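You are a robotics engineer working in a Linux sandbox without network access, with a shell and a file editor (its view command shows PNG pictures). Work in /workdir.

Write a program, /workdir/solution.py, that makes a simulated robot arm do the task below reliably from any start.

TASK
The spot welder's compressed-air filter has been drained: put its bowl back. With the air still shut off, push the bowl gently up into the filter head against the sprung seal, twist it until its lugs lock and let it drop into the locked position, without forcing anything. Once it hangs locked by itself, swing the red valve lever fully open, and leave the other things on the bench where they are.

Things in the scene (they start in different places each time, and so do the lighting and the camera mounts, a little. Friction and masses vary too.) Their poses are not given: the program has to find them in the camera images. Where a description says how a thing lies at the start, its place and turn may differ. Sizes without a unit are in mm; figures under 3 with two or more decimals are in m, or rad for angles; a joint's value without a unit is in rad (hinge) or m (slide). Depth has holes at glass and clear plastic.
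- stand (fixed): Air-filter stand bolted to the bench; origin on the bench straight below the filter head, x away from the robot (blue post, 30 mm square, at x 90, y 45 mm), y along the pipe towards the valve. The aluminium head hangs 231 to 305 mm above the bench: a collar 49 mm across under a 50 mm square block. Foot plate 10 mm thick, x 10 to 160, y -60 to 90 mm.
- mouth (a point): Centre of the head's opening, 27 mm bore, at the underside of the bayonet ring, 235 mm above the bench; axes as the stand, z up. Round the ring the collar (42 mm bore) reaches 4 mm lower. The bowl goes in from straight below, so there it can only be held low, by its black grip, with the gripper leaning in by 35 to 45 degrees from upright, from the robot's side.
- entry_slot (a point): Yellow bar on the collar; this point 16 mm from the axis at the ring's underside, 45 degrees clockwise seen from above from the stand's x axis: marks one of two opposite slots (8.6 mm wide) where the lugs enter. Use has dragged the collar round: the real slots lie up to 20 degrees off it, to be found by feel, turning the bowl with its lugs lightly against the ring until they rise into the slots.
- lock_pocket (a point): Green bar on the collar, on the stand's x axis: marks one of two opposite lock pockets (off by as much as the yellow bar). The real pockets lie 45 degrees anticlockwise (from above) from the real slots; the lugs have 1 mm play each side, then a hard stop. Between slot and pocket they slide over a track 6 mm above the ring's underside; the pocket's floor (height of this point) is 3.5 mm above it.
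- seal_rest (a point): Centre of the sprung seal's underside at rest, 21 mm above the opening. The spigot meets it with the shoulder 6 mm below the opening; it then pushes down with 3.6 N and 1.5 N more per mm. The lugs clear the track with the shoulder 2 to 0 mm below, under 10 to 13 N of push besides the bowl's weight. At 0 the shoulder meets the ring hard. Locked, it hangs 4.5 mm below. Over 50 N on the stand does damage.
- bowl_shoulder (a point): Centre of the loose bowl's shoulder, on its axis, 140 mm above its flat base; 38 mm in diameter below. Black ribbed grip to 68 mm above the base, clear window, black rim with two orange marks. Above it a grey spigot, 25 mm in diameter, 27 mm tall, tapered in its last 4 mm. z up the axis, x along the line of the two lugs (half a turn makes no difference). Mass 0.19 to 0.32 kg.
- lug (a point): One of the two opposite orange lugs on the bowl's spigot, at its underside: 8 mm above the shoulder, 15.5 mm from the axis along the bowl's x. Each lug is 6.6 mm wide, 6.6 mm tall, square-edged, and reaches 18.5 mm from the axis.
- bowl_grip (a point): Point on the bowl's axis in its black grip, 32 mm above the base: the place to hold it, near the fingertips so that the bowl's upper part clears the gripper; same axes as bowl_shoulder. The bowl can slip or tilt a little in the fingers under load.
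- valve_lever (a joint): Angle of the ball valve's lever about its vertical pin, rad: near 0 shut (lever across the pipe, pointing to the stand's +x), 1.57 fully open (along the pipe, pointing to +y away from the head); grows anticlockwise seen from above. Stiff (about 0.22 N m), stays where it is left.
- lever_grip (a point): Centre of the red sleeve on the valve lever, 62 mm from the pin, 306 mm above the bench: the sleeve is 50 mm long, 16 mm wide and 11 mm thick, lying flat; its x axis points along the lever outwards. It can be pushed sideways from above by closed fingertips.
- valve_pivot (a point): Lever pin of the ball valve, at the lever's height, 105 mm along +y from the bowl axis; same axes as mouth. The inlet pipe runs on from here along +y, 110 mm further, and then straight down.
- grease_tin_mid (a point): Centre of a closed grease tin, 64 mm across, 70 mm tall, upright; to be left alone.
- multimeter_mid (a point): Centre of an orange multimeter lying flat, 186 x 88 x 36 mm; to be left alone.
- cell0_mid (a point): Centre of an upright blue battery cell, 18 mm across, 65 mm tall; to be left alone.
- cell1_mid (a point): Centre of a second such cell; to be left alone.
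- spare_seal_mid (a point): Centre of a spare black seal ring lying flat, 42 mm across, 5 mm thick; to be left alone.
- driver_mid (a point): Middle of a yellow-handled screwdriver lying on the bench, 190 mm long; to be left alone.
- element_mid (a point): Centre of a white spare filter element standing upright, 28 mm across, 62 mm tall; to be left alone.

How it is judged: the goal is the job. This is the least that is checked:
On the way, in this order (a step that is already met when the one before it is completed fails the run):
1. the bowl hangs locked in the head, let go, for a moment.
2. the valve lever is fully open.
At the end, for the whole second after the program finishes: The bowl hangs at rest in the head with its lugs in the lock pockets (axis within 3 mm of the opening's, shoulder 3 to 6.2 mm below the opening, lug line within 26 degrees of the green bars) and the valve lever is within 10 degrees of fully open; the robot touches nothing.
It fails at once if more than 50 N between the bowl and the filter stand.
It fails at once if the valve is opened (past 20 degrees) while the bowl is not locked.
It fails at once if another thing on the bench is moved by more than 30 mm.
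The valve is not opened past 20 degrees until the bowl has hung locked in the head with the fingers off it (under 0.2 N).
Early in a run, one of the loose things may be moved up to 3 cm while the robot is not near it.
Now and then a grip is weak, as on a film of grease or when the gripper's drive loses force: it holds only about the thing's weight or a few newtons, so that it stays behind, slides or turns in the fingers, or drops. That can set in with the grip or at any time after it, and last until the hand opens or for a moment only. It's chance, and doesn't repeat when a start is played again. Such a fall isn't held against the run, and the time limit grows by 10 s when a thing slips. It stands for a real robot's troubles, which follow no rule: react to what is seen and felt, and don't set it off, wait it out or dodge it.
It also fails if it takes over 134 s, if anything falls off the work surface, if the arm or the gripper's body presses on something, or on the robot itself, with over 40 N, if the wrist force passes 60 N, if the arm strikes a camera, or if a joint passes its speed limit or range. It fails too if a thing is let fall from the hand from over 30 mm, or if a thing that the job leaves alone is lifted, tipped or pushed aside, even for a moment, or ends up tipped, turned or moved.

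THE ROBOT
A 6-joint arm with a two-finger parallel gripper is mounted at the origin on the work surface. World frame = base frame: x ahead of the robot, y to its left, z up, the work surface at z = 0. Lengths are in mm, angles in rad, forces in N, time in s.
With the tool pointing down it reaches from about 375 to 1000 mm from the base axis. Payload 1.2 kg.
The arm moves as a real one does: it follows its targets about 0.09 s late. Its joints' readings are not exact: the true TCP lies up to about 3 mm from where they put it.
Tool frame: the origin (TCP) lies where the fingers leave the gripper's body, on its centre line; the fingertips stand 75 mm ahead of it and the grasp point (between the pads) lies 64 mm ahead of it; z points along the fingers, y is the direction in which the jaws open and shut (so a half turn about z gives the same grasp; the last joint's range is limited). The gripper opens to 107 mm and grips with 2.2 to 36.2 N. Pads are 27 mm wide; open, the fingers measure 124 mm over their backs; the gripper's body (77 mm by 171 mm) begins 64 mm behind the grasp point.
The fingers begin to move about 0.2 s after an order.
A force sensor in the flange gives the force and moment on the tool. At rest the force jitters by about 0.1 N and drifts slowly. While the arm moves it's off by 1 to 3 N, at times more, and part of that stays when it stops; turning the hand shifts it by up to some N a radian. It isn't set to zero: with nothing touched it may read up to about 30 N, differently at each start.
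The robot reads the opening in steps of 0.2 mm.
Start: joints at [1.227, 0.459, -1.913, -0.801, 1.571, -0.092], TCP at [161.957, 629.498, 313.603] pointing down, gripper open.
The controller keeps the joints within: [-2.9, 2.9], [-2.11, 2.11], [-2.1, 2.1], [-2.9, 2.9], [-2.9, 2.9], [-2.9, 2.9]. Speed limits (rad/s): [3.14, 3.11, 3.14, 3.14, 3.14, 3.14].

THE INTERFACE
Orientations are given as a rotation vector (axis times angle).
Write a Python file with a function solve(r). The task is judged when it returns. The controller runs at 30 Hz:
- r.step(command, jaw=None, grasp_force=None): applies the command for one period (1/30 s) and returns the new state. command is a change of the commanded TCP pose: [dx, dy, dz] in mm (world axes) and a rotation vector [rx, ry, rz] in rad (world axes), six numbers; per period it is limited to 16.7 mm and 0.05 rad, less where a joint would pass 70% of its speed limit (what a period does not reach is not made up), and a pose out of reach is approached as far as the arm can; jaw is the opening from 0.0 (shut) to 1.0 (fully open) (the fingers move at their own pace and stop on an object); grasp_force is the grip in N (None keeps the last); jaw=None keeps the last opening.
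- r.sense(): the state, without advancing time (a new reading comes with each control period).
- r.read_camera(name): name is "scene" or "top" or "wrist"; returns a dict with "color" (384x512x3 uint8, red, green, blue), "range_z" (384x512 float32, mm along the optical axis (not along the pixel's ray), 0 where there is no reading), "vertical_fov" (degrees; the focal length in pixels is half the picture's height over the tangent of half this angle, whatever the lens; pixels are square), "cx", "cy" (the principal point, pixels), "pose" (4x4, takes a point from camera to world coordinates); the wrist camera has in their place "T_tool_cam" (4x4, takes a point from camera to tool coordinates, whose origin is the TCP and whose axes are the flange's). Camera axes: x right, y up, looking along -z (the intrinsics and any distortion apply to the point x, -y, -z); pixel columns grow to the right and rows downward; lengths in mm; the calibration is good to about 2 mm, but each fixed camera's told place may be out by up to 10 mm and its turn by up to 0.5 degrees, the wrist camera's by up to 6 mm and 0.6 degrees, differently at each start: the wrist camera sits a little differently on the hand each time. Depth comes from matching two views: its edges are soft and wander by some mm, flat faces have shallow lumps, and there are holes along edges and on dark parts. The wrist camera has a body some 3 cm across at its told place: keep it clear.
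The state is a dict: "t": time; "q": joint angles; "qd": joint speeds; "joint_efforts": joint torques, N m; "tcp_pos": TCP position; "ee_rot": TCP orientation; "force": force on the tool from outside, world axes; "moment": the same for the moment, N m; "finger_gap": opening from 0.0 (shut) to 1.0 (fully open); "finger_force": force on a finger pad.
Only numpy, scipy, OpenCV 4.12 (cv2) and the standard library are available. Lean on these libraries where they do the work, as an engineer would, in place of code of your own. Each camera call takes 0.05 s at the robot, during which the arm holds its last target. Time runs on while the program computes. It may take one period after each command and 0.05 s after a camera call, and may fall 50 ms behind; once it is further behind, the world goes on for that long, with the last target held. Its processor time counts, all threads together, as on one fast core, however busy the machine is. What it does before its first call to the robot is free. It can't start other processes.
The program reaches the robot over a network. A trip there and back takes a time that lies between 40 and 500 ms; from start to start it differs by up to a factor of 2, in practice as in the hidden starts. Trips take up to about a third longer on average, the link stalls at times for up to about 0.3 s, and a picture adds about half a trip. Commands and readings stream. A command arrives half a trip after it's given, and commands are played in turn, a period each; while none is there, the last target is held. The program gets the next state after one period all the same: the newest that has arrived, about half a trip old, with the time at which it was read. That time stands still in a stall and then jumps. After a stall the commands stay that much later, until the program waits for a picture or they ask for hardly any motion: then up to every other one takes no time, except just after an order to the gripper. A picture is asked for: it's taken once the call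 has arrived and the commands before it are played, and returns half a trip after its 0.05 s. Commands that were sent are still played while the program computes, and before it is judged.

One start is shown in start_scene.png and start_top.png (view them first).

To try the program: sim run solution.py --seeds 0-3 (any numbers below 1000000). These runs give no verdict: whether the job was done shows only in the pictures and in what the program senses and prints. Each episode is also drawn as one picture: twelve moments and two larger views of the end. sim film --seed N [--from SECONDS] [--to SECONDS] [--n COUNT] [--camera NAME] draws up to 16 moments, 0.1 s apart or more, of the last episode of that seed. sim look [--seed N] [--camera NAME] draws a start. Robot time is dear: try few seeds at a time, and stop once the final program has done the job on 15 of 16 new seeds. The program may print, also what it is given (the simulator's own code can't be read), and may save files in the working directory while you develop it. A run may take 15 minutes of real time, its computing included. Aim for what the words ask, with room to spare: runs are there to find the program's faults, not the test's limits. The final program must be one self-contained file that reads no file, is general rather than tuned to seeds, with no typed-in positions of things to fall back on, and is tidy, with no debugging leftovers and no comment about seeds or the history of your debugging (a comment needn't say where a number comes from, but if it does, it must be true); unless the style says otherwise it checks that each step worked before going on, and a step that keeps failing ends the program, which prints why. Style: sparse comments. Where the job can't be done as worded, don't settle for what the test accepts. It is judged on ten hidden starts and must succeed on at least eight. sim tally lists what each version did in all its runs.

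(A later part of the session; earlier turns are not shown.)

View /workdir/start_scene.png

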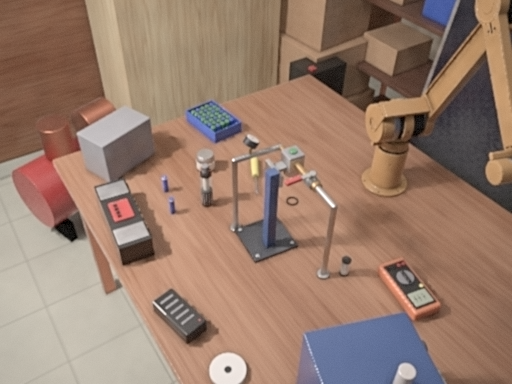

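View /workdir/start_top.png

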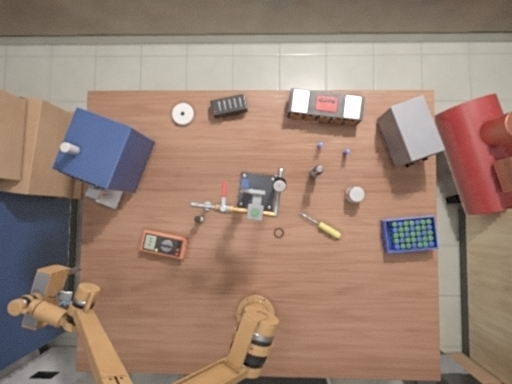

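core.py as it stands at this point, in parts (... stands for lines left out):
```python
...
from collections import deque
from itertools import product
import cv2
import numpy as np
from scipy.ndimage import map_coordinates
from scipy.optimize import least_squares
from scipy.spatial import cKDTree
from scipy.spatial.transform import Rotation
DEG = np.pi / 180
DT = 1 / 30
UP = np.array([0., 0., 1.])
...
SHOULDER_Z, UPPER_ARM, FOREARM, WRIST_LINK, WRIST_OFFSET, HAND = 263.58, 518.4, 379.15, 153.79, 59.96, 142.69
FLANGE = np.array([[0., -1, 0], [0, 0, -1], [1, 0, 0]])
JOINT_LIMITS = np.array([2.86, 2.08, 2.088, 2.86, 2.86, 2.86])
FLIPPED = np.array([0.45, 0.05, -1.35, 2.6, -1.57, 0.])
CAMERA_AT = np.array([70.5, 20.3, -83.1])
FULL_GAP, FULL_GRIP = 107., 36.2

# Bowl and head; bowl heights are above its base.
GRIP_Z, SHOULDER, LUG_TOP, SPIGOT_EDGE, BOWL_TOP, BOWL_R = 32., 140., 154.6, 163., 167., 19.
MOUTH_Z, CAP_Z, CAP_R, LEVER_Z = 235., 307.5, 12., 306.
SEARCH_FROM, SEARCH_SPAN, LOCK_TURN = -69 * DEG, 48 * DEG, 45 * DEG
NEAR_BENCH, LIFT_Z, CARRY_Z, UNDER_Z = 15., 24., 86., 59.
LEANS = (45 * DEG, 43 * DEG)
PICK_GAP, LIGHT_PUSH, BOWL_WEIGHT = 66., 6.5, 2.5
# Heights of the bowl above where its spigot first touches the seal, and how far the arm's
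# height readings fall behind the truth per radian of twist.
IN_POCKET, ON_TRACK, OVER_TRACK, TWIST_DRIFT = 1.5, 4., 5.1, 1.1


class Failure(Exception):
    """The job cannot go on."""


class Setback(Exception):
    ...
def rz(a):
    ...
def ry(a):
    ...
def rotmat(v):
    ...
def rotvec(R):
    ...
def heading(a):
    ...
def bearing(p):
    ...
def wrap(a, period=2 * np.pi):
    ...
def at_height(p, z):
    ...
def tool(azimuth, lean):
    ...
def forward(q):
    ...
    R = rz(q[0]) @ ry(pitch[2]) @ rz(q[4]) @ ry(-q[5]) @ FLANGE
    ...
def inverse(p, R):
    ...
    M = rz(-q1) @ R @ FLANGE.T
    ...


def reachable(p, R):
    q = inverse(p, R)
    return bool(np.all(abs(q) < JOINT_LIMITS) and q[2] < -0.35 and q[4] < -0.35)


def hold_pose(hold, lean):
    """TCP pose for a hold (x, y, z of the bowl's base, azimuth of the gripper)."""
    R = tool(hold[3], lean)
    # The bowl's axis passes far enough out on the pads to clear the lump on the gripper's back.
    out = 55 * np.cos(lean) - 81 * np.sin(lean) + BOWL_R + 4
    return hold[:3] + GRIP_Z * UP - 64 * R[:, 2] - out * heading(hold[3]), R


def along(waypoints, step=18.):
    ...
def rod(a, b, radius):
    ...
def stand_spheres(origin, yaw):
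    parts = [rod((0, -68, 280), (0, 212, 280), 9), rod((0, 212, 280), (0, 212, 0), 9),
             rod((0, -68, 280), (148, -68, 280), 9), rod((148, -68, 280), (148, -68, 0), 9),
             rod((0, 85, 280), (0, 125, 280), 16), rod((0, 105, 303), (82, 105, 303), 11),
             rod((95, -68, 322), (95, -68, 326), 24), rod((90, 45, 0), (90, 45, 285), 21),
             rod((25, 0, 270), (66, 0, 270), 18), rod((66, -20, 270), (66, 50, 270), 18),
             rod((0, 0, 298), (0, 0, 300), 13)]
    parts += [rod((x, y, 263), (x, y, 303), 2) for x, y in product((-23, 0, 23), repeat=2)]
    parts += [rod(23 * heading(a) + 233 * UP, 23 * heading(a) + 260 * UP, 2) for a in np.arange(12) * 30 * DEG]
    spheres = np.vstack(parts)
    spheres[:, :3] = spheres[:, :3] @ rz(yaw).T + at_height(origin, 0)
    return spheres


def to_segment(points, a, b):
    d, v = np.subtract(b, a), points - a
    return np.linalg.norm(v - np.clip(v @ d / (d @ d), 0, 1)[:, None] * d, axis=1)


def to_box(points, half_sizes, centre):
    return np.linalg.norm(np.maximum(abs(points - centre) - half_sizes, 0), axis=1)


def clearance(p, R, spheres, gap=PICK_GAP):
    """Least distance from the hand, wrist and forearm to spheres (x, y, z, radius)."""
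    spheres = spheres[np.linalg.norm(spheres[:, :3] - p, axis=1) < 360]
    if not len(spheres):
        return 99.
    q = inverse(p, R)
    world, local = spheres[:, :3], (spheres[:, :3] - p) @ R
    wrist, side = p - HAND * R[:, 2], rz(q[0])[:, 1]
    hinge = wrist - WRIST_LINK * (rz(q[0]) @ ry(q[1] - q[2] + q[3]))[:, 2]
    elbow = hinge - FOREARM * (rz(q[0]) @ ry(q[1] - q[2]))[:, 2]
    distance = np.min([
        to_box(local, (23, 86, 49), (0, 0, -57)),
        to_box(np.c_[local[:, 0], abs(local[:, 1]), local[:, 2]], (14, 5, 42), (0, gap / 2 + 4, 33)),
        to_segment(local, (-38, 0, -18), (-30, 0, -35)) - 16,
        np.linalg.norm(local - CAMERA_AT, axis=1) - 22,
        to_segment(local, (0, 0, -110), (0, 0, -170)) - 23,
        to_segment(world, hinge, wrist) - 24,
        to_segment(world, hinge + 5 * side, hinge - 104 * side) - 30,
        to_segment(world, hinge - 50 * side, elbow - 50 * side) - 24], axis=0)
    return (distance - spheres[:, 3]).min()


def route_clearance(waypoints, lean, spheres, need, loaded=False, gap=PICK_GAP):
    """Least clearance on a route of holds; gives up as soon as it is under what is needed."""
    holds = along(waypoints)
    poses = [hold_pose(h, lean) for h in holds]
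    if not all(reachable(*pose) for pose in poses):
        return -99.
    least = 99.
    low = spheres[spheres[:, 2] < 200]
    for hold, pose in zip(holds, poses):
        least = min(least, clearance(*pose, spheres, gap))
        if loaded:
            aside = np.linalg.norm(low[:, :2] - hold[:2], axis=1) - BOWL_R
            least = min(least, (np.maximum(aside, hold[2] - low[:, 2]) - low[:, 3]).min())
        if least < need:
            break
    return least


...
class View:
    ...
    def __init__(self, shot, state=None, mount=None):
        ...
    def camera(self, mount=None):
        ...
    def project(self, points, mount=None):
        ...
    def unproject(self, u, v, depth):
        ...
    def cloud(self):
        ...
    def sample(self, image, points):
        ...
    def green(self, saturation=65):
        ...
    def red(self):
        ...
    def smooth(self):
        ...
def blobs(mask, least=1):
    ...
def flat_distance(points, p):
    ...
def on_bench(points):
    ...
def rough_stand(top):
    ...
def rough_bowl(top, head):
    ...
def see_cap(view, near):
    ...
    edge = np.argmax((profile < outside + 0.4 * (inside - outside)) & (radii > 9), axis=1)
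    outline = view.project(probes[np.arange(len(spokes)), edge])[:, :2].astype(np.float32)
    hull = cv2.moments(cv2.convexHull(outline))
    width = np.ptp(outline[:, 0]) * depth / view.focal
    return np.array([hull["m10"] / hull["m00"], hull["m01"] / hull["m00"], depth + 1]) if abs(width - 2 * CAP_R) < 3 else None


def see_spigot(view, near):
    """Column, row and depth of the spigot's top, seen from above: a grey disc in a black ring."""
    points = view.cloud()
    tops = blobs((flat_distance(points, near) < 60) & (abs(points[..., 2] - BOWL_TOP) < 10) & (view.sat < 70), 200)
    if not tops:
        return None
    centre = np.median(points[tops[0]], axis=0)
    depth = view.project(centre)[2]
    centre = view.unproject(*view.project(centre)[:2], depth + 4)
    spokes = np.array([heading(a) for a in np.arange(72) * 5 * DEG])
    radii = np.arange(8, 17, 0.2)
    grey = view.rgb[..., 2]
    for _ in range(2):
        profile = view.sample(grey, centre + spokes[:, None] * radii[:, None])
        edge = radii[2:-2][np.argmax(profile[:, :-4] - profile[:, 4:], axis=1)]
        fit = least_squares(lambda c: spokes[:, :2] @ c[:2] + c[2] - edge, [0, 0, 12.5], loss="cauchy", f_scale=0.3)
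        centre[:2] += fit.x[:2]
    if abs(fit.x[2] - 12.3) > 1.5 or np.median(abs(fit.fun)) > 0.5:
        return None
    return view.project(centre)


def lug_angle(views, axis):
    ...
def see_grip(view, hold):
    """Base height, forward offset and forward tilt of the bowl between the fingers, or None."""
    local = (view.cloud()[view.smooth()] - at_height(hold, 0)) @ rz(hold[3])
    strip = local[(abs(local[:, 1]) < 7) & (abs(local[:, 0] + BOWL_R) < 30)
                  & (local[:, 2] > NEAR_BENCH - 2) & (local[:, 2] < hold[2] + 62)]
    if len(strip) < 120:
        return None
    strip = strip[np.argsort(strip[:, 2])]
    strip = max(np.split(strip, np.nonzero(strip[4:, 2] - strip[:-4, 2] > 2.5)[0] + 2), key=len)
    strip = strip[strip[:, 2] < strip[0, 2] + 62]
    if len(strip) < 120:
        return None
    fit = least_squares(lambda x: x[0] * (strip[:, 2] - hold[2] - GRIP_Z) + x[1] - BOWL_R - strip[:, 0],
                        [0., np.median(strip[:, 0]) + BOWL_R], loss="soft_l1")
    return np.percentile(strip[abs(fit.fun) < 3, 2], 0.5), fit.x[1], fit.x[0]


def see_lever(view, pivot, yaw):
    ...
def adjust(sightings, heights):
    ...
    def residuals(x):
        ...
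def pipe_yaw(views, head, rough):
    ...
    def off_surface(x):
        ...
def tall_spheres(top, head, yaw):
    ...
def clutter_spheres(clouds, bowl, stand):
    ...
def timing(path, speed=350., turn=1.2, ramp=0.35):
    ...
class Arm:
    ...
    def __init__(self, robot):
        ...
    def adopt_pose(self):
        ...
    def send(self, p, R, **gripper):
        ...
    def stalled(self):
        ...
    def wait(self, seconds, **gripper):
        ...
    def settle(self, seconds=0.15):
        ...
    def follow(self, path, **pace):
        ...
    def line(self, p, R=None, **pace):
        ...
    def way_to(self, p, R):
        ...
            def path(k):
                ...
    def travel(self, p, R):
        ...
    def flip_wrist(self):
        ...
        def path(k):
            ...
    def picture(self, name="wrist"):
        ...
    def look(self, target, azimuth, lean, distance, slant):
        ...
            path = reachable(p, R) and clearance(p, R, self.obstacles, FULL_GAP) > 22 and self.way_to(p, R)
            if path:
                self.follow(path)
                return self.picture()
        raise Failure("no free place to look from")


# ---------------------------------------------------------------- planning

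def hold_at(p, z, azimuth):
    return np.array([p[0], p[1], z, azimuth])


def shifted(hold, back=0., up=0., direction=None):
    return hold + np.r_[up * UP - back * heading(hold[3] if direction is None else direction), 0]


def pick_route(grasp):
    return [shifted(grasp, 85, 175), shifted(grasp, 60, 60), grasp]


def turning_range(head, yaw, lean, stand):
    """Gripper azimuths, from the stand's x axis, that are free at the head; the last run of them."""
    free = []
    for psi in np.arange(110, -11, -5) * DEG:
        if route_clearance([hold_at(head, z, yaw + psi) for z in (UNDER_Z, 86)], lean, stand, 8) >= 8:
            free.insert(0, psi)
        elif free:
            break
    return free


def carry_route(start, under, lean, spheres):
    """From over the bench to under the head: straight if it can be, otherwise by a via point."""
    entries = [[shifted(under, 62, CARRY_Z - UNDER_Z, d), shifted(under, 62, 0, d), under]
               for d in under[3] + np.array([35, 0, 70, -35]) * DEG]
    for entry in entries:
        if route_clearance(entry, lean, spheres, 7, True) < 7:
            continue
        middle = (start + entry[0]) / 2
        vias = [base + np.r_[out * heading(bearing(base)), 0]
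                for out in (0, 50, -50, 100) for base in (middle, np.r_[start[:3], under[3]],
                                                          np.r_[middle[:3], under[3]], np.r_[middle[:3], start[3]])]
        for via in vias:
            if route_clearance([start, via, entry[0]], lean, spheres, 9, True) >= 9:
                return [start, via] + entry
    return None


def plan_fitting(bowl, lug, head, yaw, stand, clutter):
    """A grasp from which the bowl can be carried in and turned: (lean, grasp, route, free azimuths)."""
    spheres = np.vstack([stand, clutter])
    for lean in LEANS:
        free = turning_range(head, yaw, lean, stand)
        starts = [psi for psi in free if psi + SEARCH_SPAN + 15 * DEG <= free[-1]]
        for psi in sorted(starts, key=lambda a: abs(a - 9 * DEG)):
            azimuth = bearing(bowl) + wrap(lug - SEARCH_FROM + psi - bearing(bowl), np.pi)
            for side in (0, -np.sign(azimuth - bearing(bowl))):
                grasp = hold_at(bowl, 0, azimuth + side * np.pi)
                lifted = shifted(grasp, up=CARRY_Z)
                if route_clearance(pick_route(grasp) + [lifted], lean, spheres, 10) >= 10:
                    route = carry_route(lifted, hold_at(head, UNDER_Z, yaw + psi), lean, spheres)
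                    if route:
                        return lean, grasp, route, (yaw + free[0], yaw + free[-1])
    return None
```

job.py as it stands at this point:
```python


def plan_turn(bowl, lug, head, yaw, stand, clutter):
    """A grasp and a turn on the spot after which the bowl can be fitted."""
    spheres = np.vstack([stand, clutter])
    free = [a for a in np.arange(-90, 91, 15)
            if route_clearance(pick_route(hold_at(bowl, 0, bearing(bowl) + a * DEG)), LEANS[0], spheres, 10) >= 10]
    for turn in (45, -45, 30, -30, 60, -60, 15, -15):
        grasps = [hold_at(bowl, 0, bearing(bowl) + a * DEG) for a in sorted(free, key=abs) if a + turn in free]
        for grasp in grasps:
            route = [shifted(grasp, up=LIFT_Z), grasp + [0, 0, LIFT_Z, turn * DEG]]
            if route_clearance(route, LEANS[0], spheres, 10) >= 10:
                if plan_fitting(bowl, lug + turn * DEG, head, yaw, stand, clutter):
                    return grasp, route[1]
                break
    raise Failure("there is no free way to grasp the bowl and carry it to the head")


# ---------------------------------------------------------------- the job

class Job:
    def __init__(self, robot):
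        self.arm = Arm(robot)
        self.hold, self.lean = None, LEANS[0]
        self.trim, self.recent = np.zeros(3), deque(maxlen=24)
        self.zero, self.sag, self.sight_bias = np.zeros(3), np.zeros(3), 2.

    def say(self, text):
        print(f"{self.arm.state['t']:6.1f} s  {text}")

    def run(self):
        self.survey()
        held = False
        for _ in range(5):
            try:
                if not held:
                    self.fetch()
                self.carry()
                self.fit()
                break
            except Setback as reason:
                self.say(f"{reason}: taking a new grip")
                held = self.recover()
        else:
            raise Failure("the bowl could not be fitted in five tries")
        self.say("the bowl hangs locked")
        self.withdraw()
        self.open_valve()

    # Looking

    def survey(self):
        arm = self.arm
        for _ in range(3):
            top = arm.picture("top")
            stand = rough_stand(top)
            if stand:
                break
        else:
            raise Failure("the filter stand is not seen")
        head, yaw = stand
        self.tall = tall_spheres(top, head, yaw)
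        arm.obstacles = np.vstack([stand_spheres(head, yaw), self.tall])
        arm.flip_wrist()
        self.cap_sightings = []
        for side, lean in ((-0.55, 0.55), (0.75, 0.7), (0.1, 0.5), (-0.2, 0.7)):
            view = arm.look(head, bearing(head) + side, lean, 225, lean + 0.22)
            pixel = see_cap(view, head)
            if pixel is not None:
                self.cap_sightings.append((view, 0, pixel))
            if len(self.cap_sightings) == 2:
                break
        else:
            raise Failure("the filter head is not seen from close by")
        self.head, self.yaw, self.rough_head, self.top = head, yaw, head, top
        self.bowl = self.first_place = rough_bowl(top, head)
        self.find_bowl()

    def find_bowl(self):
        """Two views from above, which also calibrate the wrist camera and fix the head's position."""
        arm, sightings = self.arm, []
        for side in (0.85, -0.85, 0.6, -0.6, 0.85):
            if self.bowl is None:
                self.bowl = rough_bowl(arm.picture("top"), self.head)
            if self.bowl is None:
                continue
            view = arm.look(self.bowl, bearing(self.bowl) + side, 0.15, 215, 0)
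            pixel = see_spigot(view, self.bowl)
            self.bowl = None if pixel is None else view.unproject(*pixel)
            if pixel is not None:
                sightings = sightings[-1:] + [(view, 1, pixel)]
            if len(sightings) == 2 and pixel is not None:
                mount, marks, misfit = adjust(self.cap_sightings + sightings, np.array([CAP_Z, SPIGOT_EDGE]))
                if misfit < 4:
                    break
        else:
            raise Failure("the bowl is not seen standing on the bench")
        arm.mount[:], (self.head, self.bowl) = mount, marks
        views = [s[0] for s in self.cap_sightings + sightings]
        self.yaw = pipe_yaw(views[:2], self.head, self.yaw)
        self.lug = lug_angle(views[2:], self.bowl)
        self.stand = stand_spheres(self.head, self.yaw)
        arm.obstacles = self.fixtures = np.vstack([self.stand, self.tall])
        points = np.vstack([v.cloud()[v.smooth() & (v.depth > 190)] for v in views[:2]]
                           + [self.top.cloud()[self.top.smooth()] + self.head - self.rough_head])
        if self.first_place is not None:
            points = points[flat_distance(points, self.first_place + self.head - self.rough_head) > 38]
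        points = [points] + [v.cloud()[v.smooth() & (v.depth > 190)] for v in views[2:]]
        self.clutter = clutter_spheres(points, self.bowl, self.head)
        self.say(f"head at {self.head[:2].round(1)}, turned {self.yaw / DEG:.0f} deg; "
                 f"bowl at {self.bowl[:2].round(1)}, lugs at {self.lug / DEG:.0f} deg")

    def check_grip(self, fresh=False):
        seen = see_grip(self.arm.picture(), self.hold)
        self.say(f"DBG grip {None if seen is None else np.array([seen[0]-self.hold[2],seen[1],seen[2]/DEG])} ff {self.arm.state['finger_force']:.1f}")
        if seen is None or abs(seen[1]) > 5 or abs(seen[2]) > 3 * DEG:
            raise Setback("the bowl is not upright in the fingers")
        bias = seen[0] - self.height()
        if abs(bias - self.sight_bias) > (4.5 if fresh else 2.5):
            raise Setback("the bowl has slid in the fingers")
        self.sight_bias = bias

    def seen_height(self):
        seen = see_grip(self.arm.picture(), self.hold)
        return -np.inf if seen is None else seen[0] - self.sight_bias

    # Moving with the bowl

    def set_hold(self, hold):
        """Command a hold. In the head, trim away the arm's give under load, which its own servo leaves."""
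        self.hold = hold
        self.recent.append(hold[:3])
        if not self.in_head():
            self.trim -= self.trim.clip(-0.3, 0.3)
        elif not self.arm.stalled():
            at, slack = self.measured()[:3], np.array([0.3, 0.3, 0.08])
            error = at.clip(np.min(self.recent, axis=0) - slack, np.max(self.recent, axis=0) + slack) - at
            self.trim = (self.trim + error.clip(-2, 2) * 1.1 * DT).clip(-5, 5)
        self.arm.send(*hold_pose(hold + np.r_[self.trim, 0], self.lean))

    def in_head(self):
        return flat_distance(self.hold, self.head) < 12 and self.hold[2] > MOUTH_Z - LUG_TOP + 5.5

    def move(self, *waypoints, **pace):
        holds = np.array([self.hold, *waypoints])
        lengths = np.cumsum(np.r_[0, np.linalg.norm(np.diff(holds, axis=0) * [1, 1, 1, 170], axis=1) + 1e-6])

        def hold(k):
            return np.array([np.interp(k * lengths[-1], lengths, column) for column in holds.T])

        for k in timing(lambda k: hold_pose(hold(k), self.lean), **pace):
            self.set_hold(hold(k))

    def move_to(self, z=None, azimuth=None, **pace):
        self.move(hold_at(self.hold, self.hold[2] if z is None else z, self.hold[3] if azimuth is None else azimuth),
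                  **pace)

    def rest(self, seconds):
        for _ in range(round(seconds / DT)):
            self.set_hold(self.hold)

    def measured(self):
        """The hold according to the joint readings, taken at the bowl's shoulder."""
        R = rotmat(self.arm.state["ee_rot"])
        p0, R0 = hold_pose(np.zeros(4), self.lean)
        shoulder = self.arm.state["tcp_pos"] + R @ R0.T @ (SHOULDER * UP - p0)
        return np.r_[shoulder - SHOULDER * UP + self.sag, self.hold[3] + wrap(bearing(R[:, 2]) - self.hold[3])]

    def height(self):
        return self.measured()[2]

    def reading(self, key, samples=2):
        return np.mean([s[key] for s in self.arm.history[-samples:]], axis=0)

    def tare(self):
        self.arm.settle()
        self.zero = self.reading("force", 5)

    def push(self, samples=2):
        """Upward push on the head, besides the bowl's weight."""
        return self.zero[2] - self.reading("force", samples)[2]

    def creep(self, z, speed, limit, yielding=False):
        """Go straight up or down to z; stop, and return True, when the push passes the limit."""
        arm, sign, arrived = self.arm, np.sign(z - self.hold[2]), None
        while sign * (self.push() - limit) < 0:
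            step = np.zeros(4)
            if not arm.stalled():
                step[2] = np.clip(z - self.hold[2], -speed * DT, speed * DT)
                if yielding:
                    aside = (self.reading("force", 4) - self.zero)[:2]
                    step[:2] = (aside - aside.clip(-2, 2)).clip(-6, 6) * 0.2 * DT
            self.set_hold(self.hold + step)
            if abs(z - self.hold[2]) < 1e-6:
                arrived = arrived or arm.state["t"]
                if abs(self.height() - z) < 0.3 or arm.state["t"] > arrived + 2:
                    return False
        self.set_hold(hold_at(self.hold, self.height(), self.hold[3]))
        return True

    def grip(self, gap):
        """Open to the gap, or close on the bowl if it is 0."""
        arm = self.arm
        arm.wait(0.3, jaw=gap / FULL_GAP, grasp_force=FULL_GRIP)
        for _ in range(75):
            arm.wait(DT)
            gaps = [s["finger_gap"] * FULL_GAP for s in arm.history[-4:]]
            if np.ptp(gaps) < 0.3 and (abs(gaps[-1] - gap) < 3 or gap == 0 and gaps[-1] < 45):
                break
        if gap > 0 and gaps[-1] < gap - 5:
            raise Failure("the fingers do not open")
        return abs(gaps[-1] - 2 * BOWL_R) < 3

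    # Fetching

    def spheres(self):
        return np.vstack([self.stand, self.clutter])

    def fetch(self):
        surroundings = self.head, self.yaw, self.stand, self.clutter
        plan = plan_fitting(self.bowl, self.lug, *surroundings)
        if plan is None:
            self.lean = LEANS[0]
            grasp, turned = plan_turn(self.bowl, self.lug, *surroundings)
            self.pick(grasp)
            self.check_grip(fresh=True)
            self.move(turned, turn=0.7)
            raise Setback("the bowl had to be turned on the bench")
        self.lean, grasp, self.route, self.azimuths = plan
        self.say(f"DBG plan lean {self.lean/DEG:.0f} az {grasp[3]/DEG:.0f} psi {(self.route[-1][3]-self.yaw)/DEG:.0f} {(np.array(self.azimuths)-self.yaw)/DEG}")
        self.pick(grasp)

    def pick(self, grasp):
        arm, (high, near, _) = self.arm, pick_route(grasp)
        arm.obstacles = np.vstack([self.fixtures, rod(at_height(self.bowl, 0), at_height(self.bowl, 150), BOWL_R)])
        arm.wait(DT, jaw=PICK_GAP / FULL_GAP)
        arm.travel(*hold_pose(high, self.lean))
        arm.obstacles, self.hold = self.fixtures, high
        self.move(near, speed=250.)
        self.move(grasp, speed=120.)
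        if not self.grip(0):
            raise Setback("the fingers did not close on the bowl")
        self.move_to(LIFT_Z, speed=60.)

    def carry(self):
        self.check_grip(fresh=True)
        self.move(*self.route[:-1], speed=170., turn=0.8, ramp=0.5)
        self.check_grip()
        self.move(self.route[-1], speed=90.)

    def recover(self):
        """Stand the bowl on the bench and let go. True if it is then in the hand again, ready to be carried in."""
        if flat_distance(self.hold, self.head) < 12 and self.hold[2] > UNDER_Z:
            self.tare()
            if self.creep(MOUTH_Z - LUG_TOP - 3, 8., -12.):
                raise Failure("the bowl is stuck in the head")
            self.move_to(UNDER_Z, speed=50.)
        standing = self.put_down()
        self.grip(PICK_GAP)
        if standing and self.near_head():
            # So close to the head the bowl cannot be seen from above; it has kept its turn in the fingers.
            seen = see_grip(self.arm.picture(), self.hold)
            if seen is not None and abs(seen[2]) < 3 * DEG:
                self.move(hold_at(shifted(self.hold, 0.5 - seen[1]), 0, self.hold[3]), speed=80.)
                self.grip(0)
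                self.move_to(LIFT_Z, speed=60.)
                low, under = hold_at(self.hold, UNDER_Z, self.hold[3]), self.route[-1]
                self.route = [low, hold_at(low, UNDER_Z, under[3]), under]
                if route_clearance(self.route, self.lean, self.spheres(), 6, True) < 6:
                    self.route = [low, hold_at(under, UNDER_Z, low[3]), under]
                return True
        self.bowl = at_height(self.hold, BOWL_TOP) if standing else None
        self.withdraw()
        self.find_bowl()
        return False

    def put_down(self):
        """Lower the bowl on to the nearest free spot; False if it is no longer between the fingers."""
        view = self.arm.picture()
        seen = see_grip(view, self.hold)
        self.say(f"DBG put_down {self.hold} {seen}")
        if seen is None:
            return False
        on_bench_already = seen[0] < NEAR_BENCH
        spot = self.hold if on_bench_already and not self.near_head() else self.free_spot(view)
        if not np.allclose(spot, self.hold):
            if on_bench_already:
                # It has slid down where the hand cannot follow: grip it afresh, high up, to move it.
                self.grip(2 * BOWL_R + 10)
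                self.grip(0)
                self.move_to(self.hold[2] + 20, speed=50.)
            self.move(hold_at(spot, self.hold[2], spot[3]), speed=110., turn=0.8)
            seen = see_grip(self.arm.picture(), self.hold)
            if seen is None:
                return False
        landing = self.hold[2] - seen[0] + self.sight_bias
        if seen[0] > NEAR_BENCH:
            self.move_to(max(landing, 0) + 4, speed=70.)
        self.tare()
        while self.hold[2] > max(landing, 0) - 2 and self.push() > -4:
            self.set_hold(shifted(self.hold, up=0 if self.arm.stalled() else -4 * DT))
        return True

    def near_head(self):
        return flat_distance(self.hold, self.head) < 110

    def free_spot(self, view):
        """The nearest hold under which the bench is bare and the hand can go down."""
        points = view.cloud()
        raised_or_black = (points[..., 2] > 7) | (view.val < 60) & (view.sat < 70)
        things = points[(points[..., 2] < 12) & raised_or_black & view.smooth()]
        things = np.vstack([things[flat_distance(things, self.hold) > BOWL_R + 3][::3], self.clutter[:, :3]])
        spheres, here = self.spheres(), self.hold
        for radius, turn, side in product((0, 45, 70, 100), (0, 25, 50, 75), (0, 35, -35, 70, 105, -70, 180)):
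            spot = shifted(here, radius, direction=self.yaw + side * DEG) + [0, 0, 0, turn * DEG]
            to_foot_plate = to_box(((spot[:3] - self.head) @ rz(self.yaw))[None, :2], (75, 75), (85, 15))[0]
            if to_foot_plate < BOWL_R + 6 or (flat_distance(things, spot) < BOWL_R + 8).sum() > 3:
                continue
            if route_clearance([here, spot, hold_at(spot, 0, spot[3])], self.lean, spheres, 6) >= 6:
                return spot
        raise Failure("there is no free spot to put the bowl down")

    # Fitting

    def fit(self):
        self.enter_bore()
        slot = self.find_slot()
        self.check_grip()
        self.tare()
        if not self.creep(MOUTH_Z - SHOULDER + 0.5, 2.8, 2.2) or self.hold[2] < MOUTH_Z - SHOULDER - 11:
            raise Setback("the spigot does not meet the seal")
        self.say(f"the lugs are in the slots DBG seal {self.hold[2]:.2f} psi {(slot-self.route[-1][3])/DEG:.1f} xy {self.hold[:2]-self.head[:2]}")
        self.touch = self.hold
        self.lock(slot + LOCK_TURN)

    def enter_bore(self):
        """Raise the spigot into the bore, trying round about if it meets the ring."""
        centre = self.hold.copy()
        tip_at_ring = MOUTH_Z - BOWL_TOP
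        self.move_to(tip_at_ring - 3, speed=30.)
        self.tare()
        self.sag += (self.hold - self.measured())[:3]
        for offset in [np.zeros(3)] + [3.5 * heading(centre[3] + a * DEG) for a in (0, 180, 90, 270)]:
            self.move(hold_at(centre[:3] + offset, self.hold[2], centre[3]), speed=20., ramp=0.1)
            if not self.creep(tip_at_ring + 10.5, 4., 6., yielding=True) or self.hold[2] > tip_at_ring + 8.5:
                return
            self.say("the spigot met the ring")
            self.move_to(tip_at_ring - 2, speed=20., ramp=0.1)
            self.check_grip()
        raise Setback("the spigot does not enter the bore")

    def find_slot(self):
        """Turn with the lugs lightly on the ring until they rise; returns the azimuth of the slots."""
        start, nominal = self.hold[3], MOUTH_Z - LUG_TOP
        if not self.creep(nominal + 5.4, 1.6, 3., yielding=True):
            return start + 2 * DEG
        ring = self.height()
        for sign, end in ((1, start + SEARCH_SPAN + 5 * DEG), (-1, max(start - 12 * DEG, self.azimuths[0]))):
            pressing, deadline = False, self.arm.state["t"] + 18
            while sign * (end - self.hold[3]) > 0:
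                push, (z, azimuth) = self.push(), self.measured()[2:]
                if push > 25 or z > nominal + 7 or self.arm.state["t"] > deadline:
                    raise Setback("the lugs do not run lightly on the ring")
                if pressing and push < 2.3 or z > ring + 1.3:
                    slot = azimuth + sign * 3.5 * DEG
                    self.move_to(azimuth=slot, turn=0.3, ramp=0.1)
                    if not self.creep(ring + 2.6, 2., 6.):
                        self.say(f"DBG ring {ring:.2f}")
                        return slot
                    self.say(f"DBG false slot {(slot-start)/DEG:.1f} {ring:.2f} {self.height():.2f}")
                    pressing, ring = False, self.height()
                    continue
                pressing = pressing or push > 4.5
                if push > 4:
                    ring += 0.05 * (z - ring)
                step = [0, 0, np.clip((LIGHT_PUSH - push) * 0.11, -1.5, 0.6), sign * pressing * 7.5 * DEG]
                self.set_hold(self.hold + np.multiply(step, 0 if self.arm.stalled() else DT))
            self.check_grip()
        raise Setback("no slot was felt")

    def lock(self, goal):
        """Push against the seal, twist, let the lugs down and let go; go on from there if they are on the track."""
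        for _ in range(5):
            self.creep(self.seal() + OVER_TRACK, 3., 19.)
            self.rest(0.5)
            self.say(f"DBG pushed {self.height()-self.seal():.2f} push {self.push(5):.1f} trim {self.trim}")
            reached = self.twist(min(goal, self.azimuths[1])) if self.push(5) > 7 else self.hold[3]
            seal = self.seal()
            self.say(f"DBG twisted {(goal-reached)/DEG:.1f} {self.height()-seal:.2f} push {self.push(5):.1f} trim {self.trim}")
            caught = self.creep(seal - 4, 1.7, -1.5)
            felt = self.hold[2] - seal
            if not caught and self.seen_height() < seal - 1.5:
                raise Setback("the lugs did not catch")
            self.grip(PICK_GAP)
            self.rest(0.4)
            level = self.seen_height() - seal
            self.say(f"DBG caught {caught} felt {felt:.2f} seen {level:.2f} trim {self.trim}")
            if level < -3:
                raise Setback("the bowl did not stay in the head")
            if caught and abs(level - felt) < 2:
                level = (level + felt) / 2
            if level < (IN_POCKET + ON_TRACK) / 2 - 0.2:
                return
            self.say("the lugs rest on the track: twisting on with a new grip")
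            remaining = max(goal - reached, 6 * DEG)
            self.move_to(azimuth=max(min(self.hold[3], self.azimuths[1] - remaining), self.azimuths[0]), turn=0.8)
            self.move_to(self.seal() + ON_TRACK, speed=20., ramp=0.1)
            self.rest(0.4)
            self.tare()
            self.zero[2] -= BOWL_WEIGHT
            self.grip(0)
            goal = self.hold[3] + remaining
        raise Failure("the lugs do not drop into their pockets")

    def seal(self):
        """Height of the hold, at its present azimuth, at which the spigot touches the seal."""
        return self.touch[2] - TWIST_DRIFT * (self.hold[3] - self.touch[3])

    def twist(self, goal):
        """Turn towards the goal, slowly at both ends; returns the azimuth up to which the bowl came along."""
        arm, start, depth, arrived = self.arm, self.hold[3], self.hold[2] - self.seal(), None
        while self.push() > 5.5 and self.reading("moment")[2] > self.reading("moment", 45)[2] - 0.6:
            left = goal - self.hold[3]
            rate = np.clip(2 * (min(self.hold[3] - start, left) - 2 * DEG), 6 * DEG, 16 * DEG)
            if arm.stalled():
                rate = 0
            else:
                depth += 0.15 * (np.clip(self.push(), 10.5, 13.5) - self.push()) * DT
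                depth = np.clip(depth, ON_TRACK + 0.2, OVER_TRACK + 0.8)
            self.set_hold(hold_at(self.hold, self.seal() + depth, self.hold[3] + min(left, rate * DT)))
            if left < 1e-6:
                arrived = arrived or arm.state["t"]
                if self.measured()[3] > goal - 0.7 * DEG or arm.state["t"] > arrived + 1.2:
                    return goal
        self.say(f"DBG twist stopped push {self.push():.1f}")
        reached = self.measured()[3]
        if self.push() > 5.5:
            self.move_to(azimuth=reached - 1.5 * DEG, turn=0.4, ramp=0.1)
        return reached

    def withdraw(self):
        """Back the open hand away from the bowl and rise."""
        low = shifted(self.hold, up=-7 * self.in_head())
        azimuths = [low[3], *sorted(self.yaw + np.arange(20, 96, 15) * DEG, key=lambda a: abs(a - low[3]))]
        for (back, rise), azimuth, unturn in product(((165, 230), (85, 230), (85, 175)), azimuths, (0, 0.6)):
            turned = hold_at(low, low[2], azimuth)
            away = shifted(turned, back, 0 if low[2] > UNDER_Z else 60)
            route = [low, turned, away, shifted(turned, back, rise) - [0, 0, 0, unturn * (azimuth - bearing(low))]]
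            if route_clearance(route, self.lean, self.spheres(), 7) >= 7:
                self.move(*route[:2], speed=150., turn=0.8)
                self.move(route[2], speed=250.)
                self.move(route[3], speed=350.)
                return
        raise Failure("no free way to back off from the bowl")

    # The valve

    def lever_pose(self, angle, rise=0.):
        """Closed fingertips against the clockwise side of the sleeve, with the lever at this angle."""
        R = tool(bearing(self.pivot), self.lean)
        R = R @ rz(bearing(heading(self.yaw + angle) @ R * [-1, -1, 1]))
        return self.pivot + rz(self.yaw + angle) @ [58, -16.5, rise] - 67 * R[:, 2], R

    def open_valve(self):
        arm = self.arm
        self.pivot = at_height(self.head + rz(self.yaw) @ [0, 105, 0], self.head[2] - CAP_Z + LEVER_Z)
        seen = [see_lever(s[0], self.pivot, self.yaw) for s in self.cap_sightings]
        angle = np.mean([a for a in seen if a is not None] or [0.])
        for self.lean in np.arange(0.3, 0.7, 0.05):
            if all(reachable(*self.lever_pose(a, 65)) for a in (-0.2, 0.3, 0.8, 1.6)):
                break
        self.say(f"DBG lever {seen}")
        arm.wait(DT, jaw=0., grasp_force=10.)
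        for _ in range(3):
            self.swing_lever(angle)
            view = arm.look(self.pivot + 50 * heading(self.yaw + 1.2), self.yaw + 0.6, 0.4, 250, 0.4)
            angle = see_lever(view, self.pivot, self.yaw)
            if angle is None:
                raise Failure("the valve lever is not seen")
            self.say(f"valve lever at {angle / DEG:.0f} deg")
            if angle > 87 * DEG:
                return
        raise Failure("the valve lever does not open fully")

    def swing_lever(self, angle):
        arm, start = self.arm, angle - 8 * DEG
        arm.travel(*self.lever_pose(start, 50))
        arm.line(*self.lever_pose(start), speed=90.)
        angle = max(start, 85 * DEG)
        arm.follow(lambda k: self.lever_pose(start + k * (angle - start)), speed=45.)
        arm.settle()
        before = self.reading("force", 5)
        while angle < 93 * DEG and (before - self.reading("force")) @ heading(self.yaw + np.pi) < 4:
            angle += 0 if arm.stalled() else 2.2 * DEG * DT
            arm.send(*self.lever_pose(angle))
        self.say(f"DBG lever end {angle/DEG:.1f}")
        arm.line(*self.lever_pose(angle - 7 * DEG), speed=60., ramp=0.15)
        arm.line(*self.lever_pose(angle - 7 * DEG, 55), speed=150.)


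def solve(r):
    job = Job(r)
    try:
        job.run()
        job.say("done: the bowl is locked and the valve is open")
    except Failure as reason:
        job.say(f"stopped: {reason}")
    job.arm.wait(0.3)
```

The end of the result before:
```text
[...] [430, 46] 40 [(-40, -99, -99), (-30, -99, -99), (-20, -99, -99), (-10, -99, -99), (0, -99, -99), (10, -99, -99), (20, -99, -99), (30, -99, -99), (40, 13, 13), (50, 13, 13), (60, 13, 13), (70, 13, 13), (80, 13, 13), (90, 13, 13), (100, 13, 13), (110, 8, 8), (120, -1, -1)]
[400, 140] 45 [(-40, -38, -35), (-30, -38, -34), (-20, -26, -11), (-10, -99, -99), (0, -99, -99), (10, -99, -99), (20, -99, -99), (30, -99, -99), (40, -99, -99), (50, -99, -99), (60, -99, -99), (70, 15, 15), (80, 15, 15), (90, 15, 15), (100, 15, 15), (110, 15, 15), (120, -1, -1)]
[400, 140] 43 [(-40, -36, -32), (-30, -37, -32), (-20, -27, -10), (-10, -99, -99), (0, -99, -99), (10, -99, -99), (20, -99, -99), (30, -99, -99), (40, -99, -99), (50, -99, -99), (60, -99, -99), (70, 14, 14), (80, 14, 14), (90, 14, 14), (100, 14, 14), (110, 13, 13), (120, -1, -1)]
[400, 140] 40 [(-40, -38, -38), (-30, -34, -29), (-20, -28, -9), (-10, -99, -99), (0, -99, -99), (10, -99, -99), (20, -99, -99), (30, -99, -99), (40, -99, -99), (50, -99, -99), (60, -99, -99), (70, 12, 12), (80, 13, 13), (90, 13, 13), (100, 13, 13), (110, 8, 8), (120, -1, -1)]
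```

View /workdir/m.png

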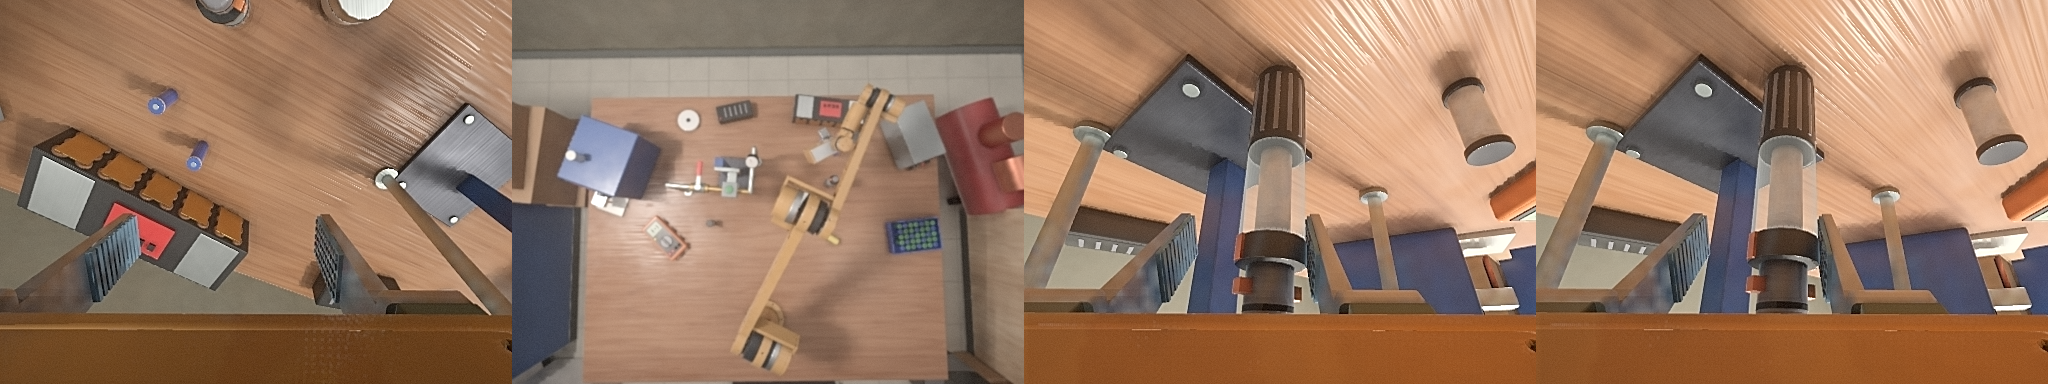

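```bash
cd /workdir; python3 - <<'E'
s=open('core.py').read()
def rep(a,b,n=1):
    global s
    assert s.count(a)>=1,a
    s=s.replace(a,b)
rep('''def to_box(''','''def to_cylinder(points, centre, axis, half_length, radius):
    axial = (points - centre) @ axis
    radial = np.linalg.norm(points - centre - axial[:, None] * axis, axis=1)
    return np.hypot(np.maximum(abs(axial) - half_length, 0), np.maximum(radial - radius, 0))


def to_box(''')
rep("to_segment(world, hinge + 5 * side, hinge - 104 * side) - 30,","to_cylinder(world, hinge - 49 * side, side, 64, 31),")
rep("rod((95, -68, 322), (95, -68, 326), 24)","rod((95, -68, 326), (96, -68, 327), 23)")
rep('''    strip = max(np.split(strip, np.nonzero(strip[4:, 2] - strip[:-4, 2] > 2.5)[0] + 2), key=len)
    strip = strip[strip[:, 2] < strip[0, 2] + 62]
    if len(strip) < 120:
        return None
''','''    runs = np.split(strip, np.nonzero(strip[4:, 2] - strip[:-4, 2] > 4)[0] + 2)
    runs = [run for run in runs if len(run) > 100 and np.ptp(run[:, 2]) > 25]
    if not runs:
        return None
    strip = runs[0][runs[0][:, 2] < runs[0][0, 2] + 52]
''')
rep('''    return np.percentile(strip[abs(fit.fun) < 3, 2], 0.5), fit.x[1], fit.x[0]''','''    return np.percentile(strip[abs(fit.fun) < max(3, np.median(abs(fit.fun))), 2], 0.5), fit.x[1], fit.x[0]''')
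a=s.index('    def look(');b=s.index('# ---------------------------------------------------------------- planning')
s=s[:a]+'''    def look(self, target, azimuths, lean, distance, slant):
        """Picture of the target along a ray `slant` from straight down, or as near to that as is free."""
        for farther, azimuth, extra in product((0, 40, 80, 120), azimuths, np.arange(0, 0.35, 0.05)):
            R = tool(azimuth, lean + extra)
            p = target - (distance + farther) * tool(azimuth, max(slant, lean + extra - 0.17))[:, 2] - R @ CAMERA_AT
            if not reachable(p, R):
                continue
            path = clearance(p, R, self.obstacles, FULL_GAP) > 22 and self.way_to(p, R)
            if path:
                self.follow(path)
                return self.picture()
        raise Failure("no free place to look from")


'''+s[b:]
a=s.index('def turning_range');b=s.index('def carry_route')
s=s[:a]+'''def turning_range(head, yaw, lean, stand):
    """The last unbroken run of gripper azimuths, from the stand's x axis, that are free with the bowl in the head."""
    free = []
    for psi in np.arange(110, -11, -5) * DEG:
        if route_clearance([hold_at(head, z, yaw + psi) for z in (76, 88)], lean, stand, 5) >= 5:
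            free.insert(0, psi)
        elif len(free) > 7:
            break
        else:
            free = []
    return free


'''+s[b:]
a=s.index('def plan_fitting')
s=s[:a]+'''def plan_fitting(bowl, lug, head, yaw, stand, clutter):
    """A grasp from which the bowl can be carried in and turned: (grasp, route, free azimuths at the head).

    `lug` is the turn that separates the lugs from where the search for the slots begins."""
    spheres = np.vstack([stand, clutter])
    free = turning_range(head, yaw, stand)
    for span in (SEARCH_SPAN, SEARCH_SPAN / 2):
        starts = [psi for psi in free if psi + span + ON_TRACK_TURN <= free[-1]]
        for psi in sorted(starts, key=lambda a: abs(a - 9 * DEG)):
            azimuth = bearing(bowl) + wrap(lug + psi - bearing(bowl), np.pi)
            for side in (0, -np.sign(azimuth - bearing(bowl))):
                grasp = hold_at(bowl, 0, azimuth + side * np.pi)
                lifted = shifted(grasp, up=CARRY_Z)
                if route_clearance(pick_route(grasp) + [lifted], spheres, 10) >= 10:
                    route = carry_route(lifted, hold_at(head, UNDER_Z, yaw + psi), spheres)
                    if route:
                        return grasp, route, (yaw + free[0], yaw + free[-1])
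    return None


def exit_route(low, yaw, spheres):
    """From a hold with the fingers open round the bowl, back and up."""
    azimuths = [low[3], *sorted(yaw + np.arange(20, 96, 15) * DEG, key=lambda a: abs(a - low[3]))]
    for (back, rise), azimuth, unturn in product(((165, 230), (85, 230), (85, 175)), azimuths, (0, 0.6)):
        turned = hold_at(low, low[2], azimuth)
        away = shifted(turned, back, 0 if low[2] > UNDER_Z else 60)
        route = [low, turned, away, shifted(turned, back, rise) - [0, 0, 0, unturn * (azimuth - bearing(low))]]
        if route_clearance(route, spheres, 5) >= 5:
            return route
    return None
'''
rep("SEARCH_FROM, SEARCH_SPAN, LOCK_TURN = -69 * DEG, 48 * DEG, 45 * DEG","SEARCH_FROM, SEARCH_SPAN, ON_TRACK_TURN, LOCK_TURN = -69 * DEG, 48 * DEG, 14 * DEG, 45 * DEG")
rep("LEANS = (45 * DEG, 43 * DEG)","LEAN = 45 * DEG")
rep("def hold_pose(hold, lean):","def hold_pose(hold):")
rep("tool(hold[3], lean)","tool(hold[3], LEAN)")
rep("    out = 55 * np.cos(lean) - 81 * np.sin(lean) + BOWL_R + 4\n","")
rep("- out * heading","- 4.6 * heading")
rep("hold_pose(h, lean)","hold_pose(h)")
rep(", lean, spheres",", spheres");rep(", lean, stand",", stand")
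rep("loaded=False, gap=PICK_GAP","loaded=False");rep("clearance(*pose, spheres, gap)","clearance(*pose, spheres)")
rep("IN_POCKET, ON_TRACK, OVER_TRACK, TWIST_DRIFT = 1.5, 4., 5.1, 1.1","IN_POCKET, ON_TRACK, OVER_TRACK, SIDE_DRIFT = 1.5, 4., 5.1, 1.3")
rep("height readings fall behind the truth per radian of twist.","height readings fall below the truth when the hand leans sideways instead of outwards.")
# spigot: also return a rough place
rep('''def see_spigot(view, near):
    """Column, row and depth of the spigot's top, seen from above: a grey disc in a black ring."""
    points = view.cloud()
    tops = blobs((flat_distance(points, near) < 60) & (abs(points[..., 2] - BOWL_TOP) < 10) & (view.sat < 70), 200)
    if not tops:
        return None
    centre = np.median(points[tops[0]], axis=0)
''','''def rough_spigot(view, near):
    points = view.cloud()
    tops = blobs((flat_distance(points, near) < 60) & (abs(points[..., 2] - BOWL_TOP) < 9) & (view.sat < 70), 60)
    return np.median(points[tops[0]], axis=0) if tops else None


def see_spigot(view, centre):
    """Column, row and depth of the spigot's top, seen from above: a grey disc in a black ring."""
''')
open('core.py','w').write(s)

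s=open('job.py').read()
rep(", LEANS[0], spheres",", spheres");rep("            self.lean = LEANS[0]\n","");rep("self.hold, self.lean = None, LEANS[0]","self.hold, self.search_from = None, SEARCH_FROM")
rep(", self.lean, spheres",", spheres");rep(", self.lean, self.spheres()",", self.spheres()")
rep(", 0], self.lean)",", 0])");rep("(k), self.lean)","(k))");rep("zeros(4), self.lean)","zeros(4))");rep("high, self.lean)","high)")
rep("self.lean, grasp, self.route","grasp, self.route");rep("DBG plan lean {self.lean/DEG:.0f} az","DBG plan az")
rep("self.bowl, self.lug, *surroundings","self.bowl, self.lug - self.search_from, *surroundings")
rep("tool(bearing(self.pivot), self.lean)","tool(bearing(self.pivot), self.lever_lean)");rep("for self.lean in","for self.lever_lean in")
rep("arm.look(head, bearing(head) + side,","arm.look(head, [bearing(head) + side],")
rep("self.yaw + 0.6, 0.4, 250, 0.4)","self.yaw + np.array([0.6, 0.2]), 0.4, 250, 0.4)")
a=s.index('        for side in (0.85');b=s.index('            if len(sightings) == 2')
s=s[:a]+'''        for sign in (1, -1, 1, -1, 1):
            if self.bowl is None:
                arm.travel(*forward(FLIPPED))
                arm.settle()
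                self.bowl = rough_bowl(arm.picture("top"), self.head)
            if self.bowl is None:
                continue
            view = arm.look(self.bowl, bearing(self.bowl) + sign * np.array([0.85, 0.6, 0.35, 0.1]), 0.12, 220, 0)
            self.bowl = rough_spigot(view, self.bowl)
            pixel = None if self.bowl is None else see_spigot(view, self.bowl)
            if pixel is not None:
                sightings = sightings[-1:] + [(view, 1, pixel)]
'''+s[b:]
a=s.index('    def withdraw');b=s.index('    # The valve')
s=s[:a]+'''    def withdraw(self):
        route = exit_route(shifted(self.hold, up=-7 * self.in_head()), self.yaw, self.spheres())
        if route is None:
            raise Failure("no free way to back off from the bowl")
        self.move(*route[:2], speed=150., turn=0.8)
        self.move(route[2], speed=250.)
        self.move(route[3])

'''+s[b:]
a=s.index('    def lock(');b=s.index('            self.say("the lugs rest on the track')
s=s[:a]+'''    def lock(self, goal):
        """Push against the seal, twist, let the lugs down and let go; go on from there if they are on the track."""
        for _ in range(6):
            self.creep(self.seal() + OVER_TRACK, 3., 19.)
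            self.rest(0.5)
            self.say(f"DBG pushed {self.height()-self.seal():.2f} push {self.push(5):.1f} trim {self.trim}")
            reached = self.twist(min(goal, self.azimuths[1])) if self.push(5) > 7 else self.hold[3]
            self.say(f"DBG twisted {(goal-reached)/DEG:.1f} {self.height()-self.seal():.2f} push {self.push(5):.1f} trim {self.trim}")
            level = self.let_down()
            # A twist that was completed makes the pocket the likelier of the two rests.
            if level < (IN_POCKET + ON_TRACK) / 2 + (0.2 if goal - reached < 6 * DEG else -0.5):
                return
'''+s[b:]
rep('''    def seal(self):''','''    def let_down(self):
        """Lower the hand, let go only if the bowl then hangs, and return its height above the seal's rest."""
        seal = self.seal()
        held_back = self.creep(seal - 4.5, 1.7, -BOWL_WEIGHT - 1.5)
        felt, seen = self.hold[2] - seal + 0.3, self.seen_height() - seal
        self.say(f"DBG caught {held_back} felt {felt:.2f} seen {seen:.2f} trim {self.trim}")
        if not -0.8 < seen < OVER_TRACK + 2:
            raise Setback("the lugs did not catch")
        self.grip(PICK_GAP)
        self.rest(0.4)
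        seen = self.seen_height() - seal
        self.say(f"DBG released seen {seen:.2f}")
        if not -2 < seen < OVER_TRACK + 2:
            raise Setback("the bowl did not stay in the head")
        return (seen + felt) / 2 if held_back and abs(seen - felt) < 2 else seen

    def seal(self):''')
rep("self.touch[2] - TWIST_DRIFT * (self.hold[3] - self.touch[3])","self.touch[2] - SIDE_DRIFT * (np.sin(self.hold[3] - bearing(self.head))\n                                             - np.sin(self.touch[3] - bearing(self.head)))")
rep('''        for sign, end in ((1, start + SEARCH_SPAN + 5 * DEG), (-1, max(start - 12 * DEG, self.azimuths[0]))):
''','''        whole = start + self.search_left() + 5 * DEG
        last = min(whole, self.azimuths[1] - ON_TRACK_TURN)
        sweeps = [(1, last)] if last < whole else [(1, last), (-1, max(start - 12 * DEG, self.azimuths[0]))]
        for sign, end in sweeps:
''')
rep("self.search_left()","SEARCH_FROM + SEARCH_SPAN - self.search_from")
rep('''        raise Setback("no slot was felt")''','''        # Where the arm cannot sweep the whole range with one grip, the next grip goes on from here.
        self.search_from = self.search_from + last - start - 6 * DEG if last < whole - 5 * DEG else SEARCH_FROM
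        self.entry = None
        raise Setback("no slot was felt")''')
open('job.py','w').write(s)
E
grep -n "def recover" -A28 job.py
```

```text
252:    def recover(self):
253-        """Stand the bowl on the bench and let go. True if it is then in the hand again, ready to be carried in."""
254-        if flat_distance(self.hold, self.head) < 12 and self.hold[2] > UNDER_Z:
255-            self.tare()
256-            if self.creep(MOUTH_Z - LUG_TOP - 3, 8., -12.):
257-                raise Failure("the bowl is stuck in the head")
258-            self.move_to(UNDER_Z, speed=50.)
259-        standing = self.put_down()
260-        self.grip(PICK_GAP)
261-        if standing and self.near_head():
262-            # So close to the head the bowl cannot be seen from above; it has kept its turn in the fingers.
263-            seen = see_grip(self.arm.picture(), self.hold)
264-            if seen is not None and abs(seen[2]) < 3 * DEG:
265-                self.move(hold_at(shifted(self.hold, 0.5 - seen[1]), 0, self.hold[3]), speed=80.)
266-                self.grip(0)
267-                self.move_to(LIFT_Z, speed=60.)
268-                low, under = hold_at(self.hold, UNDER_Z, self.hold[3]), self.route[-1]
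269-                self.route = [low, hold_at(low, UNDER_Z, under[3]), under]
270-                if route_clearance(self.route, self.spheres(), 6, True) < 6:
271-                    self.route = [low, hold_at(under, UNDER_Z, low[3]), under]
272-                return True
273-        self.bowl = at_height(self.hold, BOWL_TOP) if standing else None
274-        self.withdraw()
275-        self.find_bowl()
276-        return False
277-
278-    def put_down(self):
279-        """Lower the bowl on to the nearest free spot; False if it is no longer between the fingers."""
280-        view = self.arm.picture()
```

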